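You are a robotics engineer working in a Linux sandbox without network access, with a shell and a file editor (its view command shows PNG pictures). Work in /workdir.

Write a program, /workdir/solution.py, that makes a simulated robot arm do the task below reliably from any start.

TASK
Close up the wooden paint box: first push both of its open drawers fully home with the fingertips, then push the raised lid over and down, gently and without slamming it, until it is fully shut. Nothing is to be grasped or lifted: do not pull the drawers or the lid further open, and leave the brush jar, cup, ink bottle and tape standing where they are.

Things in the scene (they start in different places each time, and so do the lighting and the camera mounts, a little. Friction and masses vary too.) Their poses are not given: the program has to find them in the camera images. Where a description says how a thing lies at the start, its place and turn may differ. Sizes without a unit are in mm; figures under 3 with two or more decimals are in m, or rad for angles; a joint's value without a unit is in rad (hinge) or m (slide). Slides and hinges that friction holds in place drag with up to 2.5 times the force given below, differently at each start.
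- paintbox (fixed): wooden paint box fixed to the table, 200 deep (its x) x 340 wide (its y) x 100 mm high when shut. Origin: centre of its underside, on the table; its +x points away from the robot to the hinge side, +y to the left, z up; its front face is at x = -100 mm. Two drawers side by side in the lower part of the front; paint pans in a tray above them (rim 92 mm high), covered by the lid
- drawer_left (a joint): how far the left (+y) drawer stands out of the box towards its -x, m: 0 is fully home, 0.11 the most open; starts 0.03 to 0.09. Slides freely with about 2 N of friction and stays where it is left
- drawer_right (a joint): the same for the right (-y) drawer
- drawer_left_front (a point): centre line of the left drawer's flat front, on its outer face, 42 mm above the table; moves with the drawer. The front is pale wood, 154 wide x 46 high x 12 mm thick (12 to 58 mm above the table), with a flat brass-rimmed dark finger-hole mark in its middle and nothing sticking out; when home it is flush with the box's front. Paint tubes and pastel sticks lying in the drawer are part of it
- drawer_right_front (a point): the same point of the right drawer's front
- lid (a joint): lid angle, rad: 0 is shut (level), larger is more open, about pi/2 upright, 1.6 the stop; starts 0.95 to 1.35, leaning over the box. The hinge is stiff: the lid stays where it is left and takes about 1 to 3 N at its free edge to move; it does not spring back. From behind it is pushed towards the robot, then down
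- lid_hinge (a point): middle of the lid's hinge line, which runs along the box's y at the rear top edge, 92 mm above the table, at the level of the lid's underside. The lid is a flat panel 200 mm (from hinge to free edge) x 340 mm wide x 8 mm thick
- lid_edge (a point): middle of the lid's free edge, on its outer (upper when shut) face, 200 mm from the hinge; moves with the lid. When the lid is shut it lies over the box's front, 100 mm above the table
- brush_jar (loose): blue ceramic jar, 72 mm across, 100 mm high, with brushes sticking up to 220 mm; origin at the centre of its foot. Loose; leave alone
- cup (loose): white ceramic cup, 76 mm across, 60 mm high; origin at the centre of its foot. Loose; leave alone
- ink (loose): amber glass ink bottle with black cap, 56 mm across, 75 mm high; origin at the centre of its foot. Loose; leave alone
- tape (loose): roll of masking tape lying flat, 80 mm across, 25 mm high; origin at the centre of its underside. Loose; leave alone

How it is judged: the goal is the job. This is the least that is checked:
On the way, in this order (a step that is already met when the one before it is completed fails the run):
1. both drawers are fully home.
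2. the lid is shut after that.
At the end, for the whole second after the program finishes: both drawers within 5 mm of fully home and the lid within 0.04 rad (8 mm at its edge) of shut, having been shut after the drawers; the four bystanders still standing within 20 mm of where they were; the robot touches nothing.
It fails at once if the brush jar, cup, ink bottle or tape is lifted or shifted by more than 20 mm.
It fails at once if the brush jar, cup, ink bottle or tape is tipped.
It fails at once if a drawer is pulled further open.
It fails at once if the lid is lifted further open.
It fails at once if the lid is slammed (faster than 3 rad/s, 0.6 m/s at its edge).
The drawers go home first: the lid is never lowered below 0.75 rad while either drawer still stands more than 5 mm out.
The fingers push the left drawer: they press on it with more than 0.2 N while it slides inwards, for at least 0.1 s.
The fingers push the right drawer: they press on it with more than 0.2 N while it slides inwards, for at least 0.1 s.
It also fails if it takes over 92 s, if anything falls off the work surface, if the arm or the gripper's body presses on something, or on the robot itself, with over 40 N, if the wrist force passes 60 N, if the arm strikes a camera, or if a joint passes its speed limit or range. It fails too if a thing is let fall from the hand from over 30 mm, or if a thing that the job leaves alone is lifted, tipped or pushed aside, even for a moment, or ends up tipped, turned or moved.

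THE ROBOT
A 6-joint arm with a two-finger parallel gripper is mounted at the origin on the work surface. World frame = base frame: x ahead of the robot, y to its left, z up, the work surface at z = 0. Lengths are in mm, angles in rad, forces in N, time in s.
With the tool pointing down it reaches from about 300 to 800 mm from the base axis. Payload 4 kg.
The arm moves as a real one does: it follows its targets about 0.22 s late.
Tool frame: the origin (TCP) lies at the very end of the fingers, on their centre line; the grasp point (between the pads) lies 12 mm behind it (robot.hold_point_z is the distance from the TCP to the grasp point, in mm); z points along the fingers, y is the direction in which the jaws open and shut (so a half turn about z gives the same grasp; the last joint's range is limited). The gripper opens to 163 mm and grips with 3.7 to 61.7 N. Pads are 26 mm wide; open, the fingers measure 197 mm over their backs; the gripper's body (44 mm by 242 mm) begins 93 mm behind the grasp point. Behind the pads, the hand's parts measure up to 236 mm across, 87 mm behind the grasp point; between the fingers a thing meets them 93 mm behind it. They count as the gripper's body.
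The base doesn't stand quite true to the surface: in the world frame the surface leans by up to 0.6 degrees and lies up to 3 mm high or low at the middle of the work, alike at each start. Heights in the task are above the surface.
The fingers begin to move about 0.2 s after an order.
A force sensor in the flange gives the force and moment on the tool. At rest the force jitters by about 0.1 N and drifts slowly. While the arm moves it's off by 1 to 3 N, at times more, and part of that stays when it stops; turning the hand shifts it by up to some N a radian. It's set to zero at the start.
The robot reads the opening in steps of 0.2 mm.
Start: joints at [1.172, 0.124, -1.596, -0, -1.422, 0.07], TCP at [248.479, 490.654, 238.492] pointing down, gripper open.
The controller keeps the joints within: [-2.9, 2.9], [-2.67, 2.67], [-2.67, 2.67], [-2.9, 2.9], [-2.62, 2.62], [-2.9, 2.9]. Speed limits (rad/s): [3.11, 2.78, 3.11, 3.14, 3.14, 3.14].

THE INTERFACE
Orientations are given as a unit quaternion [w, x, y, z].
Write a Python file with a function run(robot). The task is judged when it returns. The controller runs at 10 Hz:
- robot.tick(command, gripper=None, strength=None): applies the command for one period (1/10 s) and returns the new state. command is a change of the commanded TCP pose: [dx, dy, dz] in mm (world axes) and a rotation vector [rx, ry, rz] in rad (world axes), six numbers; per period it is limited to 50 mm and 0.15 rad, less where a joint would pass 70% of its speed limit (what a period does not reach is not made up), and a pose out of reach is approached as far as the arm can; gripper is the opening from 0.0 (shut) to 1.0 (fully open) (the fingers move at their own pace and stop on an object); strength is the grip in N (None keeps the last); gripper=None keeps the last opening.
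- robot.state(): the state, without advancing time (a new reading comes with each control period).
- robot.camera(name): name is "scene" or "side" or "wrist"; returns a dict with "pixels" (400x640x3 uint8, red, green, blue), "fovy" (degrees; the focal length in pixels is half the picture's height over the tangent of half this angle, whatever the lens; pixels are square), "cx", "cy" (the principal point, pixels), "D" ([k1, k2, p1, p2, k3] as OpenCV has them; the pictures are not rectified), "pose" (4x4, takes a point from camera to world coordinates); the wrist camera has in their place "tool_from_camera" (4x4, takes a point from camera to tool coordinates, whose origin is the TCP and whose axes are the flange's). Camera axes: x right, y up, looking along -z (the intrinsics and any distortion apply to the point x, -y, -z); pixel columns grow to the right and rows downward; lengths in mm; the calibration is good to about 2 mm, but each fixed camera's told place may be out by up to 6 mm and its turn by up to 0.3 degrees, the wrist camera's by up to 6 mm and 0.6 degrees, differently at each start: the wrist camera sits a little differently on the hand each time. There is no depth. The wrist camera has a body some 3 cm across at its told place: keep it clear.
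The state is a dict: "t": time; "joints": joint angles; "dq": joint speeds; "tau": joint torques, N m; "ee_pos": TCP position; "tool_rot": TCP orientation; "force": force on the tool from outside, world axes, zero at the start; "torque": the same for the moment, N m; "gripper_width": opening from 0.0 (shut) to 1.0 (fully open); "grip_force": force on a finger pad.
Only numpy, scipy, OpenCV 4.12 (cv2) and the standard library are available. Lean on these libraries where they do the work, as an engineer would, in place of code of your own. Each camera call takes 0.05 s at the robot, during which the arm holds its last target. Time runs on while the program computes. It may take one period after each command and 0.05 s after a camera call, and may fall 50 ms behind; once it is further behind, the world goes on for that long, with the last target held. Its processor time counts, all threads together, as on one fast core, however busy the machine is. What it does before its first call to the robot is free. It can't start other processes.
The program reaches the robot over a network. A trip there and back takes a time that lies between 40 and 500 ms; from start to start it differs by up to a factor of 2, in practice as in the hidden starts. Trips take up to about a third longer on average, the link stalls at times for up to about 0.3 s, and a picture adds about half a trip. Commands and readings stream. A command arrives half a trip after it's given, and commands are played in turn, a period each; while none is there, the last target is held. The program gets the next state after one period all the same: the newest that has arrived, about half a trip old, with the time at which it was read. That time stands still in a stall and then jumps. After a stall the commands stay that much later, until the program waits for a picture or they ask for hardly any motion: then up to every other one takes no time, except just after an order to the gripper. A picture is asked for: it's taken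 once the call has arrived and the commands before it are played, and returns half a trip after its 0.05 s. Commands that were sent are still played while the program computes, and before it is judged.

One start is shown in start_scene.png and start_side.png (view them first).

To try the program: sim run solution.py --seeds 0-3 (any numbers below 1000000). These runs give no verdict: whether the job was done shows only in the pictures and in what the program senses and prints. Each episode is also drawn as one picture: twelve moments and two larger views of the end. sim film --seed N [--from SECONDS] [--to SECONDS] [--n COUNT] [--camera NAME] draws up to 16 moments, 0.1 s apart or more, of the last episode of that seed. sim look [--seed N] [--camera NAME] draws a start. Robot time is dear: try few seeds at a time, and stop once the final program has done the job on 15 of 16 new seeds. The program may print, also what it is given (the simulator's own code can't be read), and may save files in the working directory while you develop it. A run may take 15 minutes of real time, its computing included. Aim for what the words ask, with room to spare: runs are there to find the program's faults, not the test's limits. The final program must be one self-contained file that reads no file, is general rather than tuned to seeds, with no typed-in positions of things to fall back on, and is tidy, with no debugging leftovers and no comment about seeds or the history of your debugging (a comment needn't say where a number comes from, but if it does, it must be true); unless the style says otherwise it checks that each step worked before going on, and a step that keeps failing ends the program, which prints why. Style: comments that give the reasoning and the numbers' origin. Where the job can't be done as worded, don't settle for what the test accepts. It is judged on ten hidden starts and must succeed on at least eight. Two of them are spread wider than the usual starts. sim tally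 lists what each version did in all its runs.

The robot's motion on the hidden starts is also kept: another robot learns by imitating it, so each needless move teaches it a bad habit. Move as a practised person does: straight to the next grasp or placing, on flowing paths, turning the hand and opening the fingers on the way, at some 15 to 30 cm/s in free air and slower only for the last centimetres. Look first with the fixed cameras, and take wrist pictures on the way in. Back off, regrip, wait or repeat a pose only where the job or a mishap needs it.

View /workdir/start_scene.png

View /workdir/start_side.png

```bash
cd /workdir; ls -la; sim --help; sim run --help; sim look --help; sim film --help; nproc; python3 -V
```

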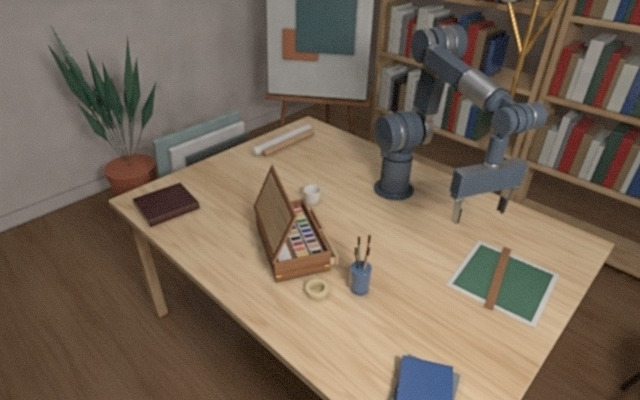

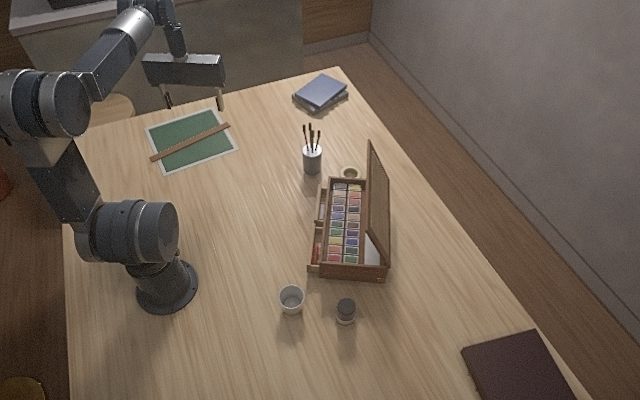

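```text
total 752
drwxr-xr-x  3 agent agent   4096 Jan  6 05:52 .
drwxr-xr-x 23 root  root    4096 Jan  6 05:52 ..
drwxr-xr-x  2 agent agent   4096 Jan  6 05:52 pics
-rw-r--r--  1 agent agent 380426 Jan  1  1970 start_scene.png
-rw-r--r--  1 agent agent 374227 Jan  1  1970 start_side.png
usage: sim [-h] {run,look,film,tally} ...

positional arguments:
  {run,look,film,tally}

options:
  -h, --help            show this help message and exit
usage: sim run [-h] [--seeds SEEDS] [--film] program

positional arguments:
  program

options:
  -h, --help     show this help message and exit
  --seeds SEEDS
  --film
usage: sim look [-h] [--seed SEED] [--camera CAMERA]

options:
  -h, --help       show this help message and exit
  --seed SEED
  --camera CAMERA
usage: sim film [-h] [--seed SEED] [--from START] [--to STOP] [--n N]
                [--camera CAMERA]

options:
  -h, --help       show this help message and exit
  --seed SEED
  --from START
  --to STOP
  --n N
  --camera CAMERA
4
Python 3.13.15
```

```bash
cd /workdir; mkdir -p data; cat > grab.py <<'E'
import pickle, os, time, numpy as np
def run(robot):
    s=robot.state()
    d={'state':s}
    for n in ('scene','side','wrist'):
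        d[n]=robot.camera(n); print(n, robot.state()['t'])
    k=len(os.listdir('data'))
    pickle.dump(d,open('data/%d_%d.pkl'%(time.time()*1000,os.getpid()),'wb'))
    print(s)
    for n in ('scene','side','wrist'): print(n,{k:v for k,v in d[n].items() if k!='pixels'})
    print([a for a in dir(robot) if not a.startswith('_')], robot.hold_point_z)
E
sim run grab.py --seeds 0-1; ls data pics; sim look --seed 2; sim tally
```

```text
seed 0: ran (2.23 s)
  peaks (forces smoothed over 0.04 s; joint_speed as a share of its limit): {'wrist_N': 0.04, 'joint_speed': 0.0}
  printed:
    scene 0.2083
    side 0.525
    wrist 0.85
    {'t': 0.0, 'joints': array([ 1.17229513e+00,  1.24336522e-01, -1.59703340e+00,  5.15294216e-05,
           -1.42180076e+00,  7.02807028e-02]), 'dq': array([ 0.000429  , -0.00024957, -0.00180715, -0.00072656, -0.00055046,
           -0.00022044]), 'tau': array([-1.08619829e-01, -3.70246770e+01,  2.35267544e+01, -9.14492191e-01,
           -5.98556733e-03,  2.43904603e-02]), 'ee_pos': array([248.27136713, 490.1980279 , 237.67949319]), 'tool_rot': array([ 4.38553902e-04,  8.51999379e-01,  5.23542200e-01, -6.56396768e-04]), 'force': array([0., 0., 0.]), 'torque': array([-8.79528356e-05, -1.23752450e-03,  7.48591438e-04]), 'grip_force': 0.0, 'gripper_width': 1.0006000489835907}
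    scene {'fovy': 49.33710039813188, 'cx': 318.04346068404817, 'cy': 199.69910027660214, 'D': array([-0.00657029,  0.        ,  0.        ,  0.        ,  0.        ]), 'pose': array([[-6.91886426e-01, -4.20619145e-01,  5.86832777e-01,
             1.42878035e+03],
           [ 7.21911692e-01, -4.16180301e-01,  5.52844884e-01,
             9.04861379e+02],
           [ 1.16910995e-02,  8.06147314e-01,  5.91599379e-01,
             1.13408441e+03],
           [ 0.00000000e+00,  0.00000000e+00,  0.00000000e+00,
             1.00000000e+00]])}
    side {'fovy': 50.86994645519842, 'cx': 315.1258365866212, 'cy': 200.677584225663, 'D': array([-0.01767636,  0.        ,  0.        ,  0.        ,  0.        ]), 'pose': array([[ 9.24241984e-01,  2.97964879e-01, -2.38733503e-01,
             1.90857522e+02],
           [-3.81806829e-01,  7.20386562e-01, -5.79022233e-01,
            -7.39705768e+02],
           [-5.47882206e-04,  6.26306739e-01,  7.79576531e-01,
             1.15844015e+03],
           [ 0.00000000e+00,  0.00000000e+00,  0.00000000e+00,
             1.00000000e+00]])}
    wrist {'fovy': 54.57104138955384, 'cx': 320.9218406286985, 'cy': 196.75582727278393, 'D': array([-0.06321635,  0.        ,  0.        ,  0.        ,  0.        ]), 'tool_from_camera': array([[-2.68147827e-04,  9.64517300e-01,  2.64019519e-01,
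             7.63704510e+01],
           [ 9.99999964e-01,  2.55668080e-04,  8.16285514e-05,
             2.00041238e+00],
           [ 1.12307865e-05,  2.64019531e-01, -9.64517334e-01,
            -1.74537693e+02],
           [ 0.00000000e+00,  0.00000000e+00,  0.00000000e+00,
             1.00000000e+00]])}
    ['MotionError', 'camera', 'hold_point_z', 'state', 'tick'] 11.5
seed 1: ran (2.43 s)
  peaks (forces smoothed over 0.04 s; joint_speed as a share of its limit): {'wrist_N': 0.04, 'joint_speed': 0.0}
  printed:
    scene 0.2833
    side 0.6083
    wrist 0.9583
    {'t': 0.0, 'joints': array([ 1.17230411e+00,  1.24344747e-01, -1.59704591e+00,  4.25957250e-05,
           -1.42179822e+00,  7.03044424e-02]), 'dq': array([-0.00035041,  0.00029986, -0.00164092, -0.00030438,  0.0016184 ,
            0.00076299]), 'tau': array([ -0.09541355, -37.10453528,  23.55689572,  -0.90544815,
             0.0613107 ,   0.05674223]), 'ee_pos': array([248.26789604, 490.19466327, 237.66916168]), 'tool_rot': array([ 4.47455017e-04,  8.52002889e-01,  5.23536474e-01, -6.61220536e-04]), 'force': array([0., 0., 0.]), 'torque': array([0.01434361, 0.00956186, 0.00540483]), 'grip_force': 0.0, 'gripper_width': 1.0006000489835907}
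    scene {'fovy': 49.33710039813188, 'cx': 318.04346068404817, 'cy': 199.69910027660214, 'D': array([-0.00657029,  0.        ,  0.        ,  0.        ,  0.        ]), 'pose': array([[-6.80046704e-01, -4.23958180e-01,  5.98160465e-01,
             1.43136866e+03],
           [ 7.33101967e-01, -4.04219435e-01,  5.46962662e-01,
             8.83426572e+02],
           [ 9.89879044e-03,  8.10472769e-01,  5.85692670e-01,
             1.09570721e+03],
           [ 0.00000000e+00,  0.00000000e+00,  0.00000000e+00,
             1.00000000e+00]])}
    side {'fovy': 50.86994645519842, 'cx': 315.1258365866212, 'cy': 200.677584225663, 'D': array([-0.01767636,  0.        ,  0.        ,  0.        ,  0.        ]), 'pose': array([[ 9.13098028e-01,  3.32619599e-01, -2.35830858e-01,
             1.90501267e+02],
           [-4.07131071e-01,  7.12158887e-01, -5.71903848e-01,
            -7.25368957e+02],
           [-2.22773875e-02,  6.18218345e-01,  7.85690649e-01,
             1.17285274e+03],
           [ 0.00000000e+00,  0.00000000e+00,  0.00000000e+00,
             1.00000000e+00]])}
    wrist {'fovy': 54.57104138955384, 'cx': 320.9218406286985, 'cy': 196.75582727278393, 'D': array([-0.06321635,  0.        ,  0.        ,  0.        ,  0.        ]), 'tool_from_camera': array([[-2.68147827e-04,  9.64517300e-01,  2.64019519e-01,
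             7.63699994e+01],
           [ 9.99999964e-01,  2.55668080e-04,  8.16285514e-05,
             2.00462320e+00],
           [ 1.12307865e-05,  2.64019531e-01, -9.64517334e-01,
            -1.74536504e+02],
           [ 0.00000000e+00,  0.00000000e+00,  0.00000000e+00,
             1.00000000e+00]])}
    ['MotionError', 'camera', 'hold_point_z', 'state', 'tick'] 11.5
2 run
data:
1799214775243_866.pkl
1799214775486_867.pkl

pics:
picture: /workdir/pics/look_1.png
version 1, grab.py: 2 runs, on seeds 0-1; peak wrist force 0 N, highest fall 0 mm, largest shift of a thing to be left alone 0 mm
The program as it stands hasn't run.
```

```bash
cd /workdir; sim run grab.py --seeds 2-13 | grep -E "^seed|^    (scene|side|wrist) [0-9]" | paste - - - -; ls data pics
cat > mont.py <<'E'
import pickle,glob,cv2,numpy as np
fs=sorted(glob.glob('data/*.pkl'))
D=[pickle.load(open(f,'rb')) for f in fs]
for n in ('scene','side'):
    ims=[d[n]['pixels'][60:380,130:530,::-1] for d in D]
    while len(ims)%4: ims.append(ims[0]*0)
    cv2.imwrite(f'm_{n}.png',np.vstack([np.hstack(ims[i:i+4]) for i in range(0,len(ims),4)]))
cv2.imwrite('m_wrist.png',D[0]['wrist']['pixels'][:,:,::-1])
E
python3 mont.py
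```

View /workdir/m_scene.png

View /workdir/m_side.png

View /workdir/m_wrist.png

```text
seed 2: ran (2.19 s)	    scene 0.2583	    side 0.525	    wrist 0.825
seed 3: ran (2.07 s)	    scene 0.1917	    side 0.425	    wrist 0.7083
seed 4: ran (2.15 s)	    scene 0.2167	    side 0.5167	    wrist 0.7833
seed 5: ran (2.42 s)	    scene 0.4333	    side 0.725	    wrist 1.025
seed 6: ran (2.7 s)	    scene 0.25	    side 0.6917	    wrist 1.275
seed 7: ran (2.51 s)	    scene 0.3083	    side 0.7083	    wrist 1.0917
seed 8: ran (2.53 s)	    scene 0.3083	    side 0.6917	    wrist 1.125
seed 9: ran (2.09 s)	    scene 0.2	    side 0.475	    wrist 0.7167
seed 10: ran (2.22 s)	    scene 0.2083	    side 0.5	    wrist 0.8417
seed 11: ran (2.04 s)	    scene 0.1917	    side 0.4417	    wrist 0.6833
seed 12: ran (2.17 s)	    scene 0.1833	    side 0.4833	    wrist 0.7667
seed 13: ran (2.46 s)	    scene 0.2583	    side 0.5917	    wrist 1.0583
data:
1799214775243_866.pkl
1799214775486_867.pkl
1799214793830_1227.pkl
1799214795120_1228.pkl
1799214795378_1226.pkl
1799214795405_1230.pkl
1799214799961_1727.pkl
1799214801452_1790.pkl
1799214801817_1785.pkl
1799214801833_1788.pkl
1799214805532_2230.pkl
1799214806897_2341.pkl
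1799214807527_2344.pkl
1799214807684_2347.pkl

pics:
look_1.png
```

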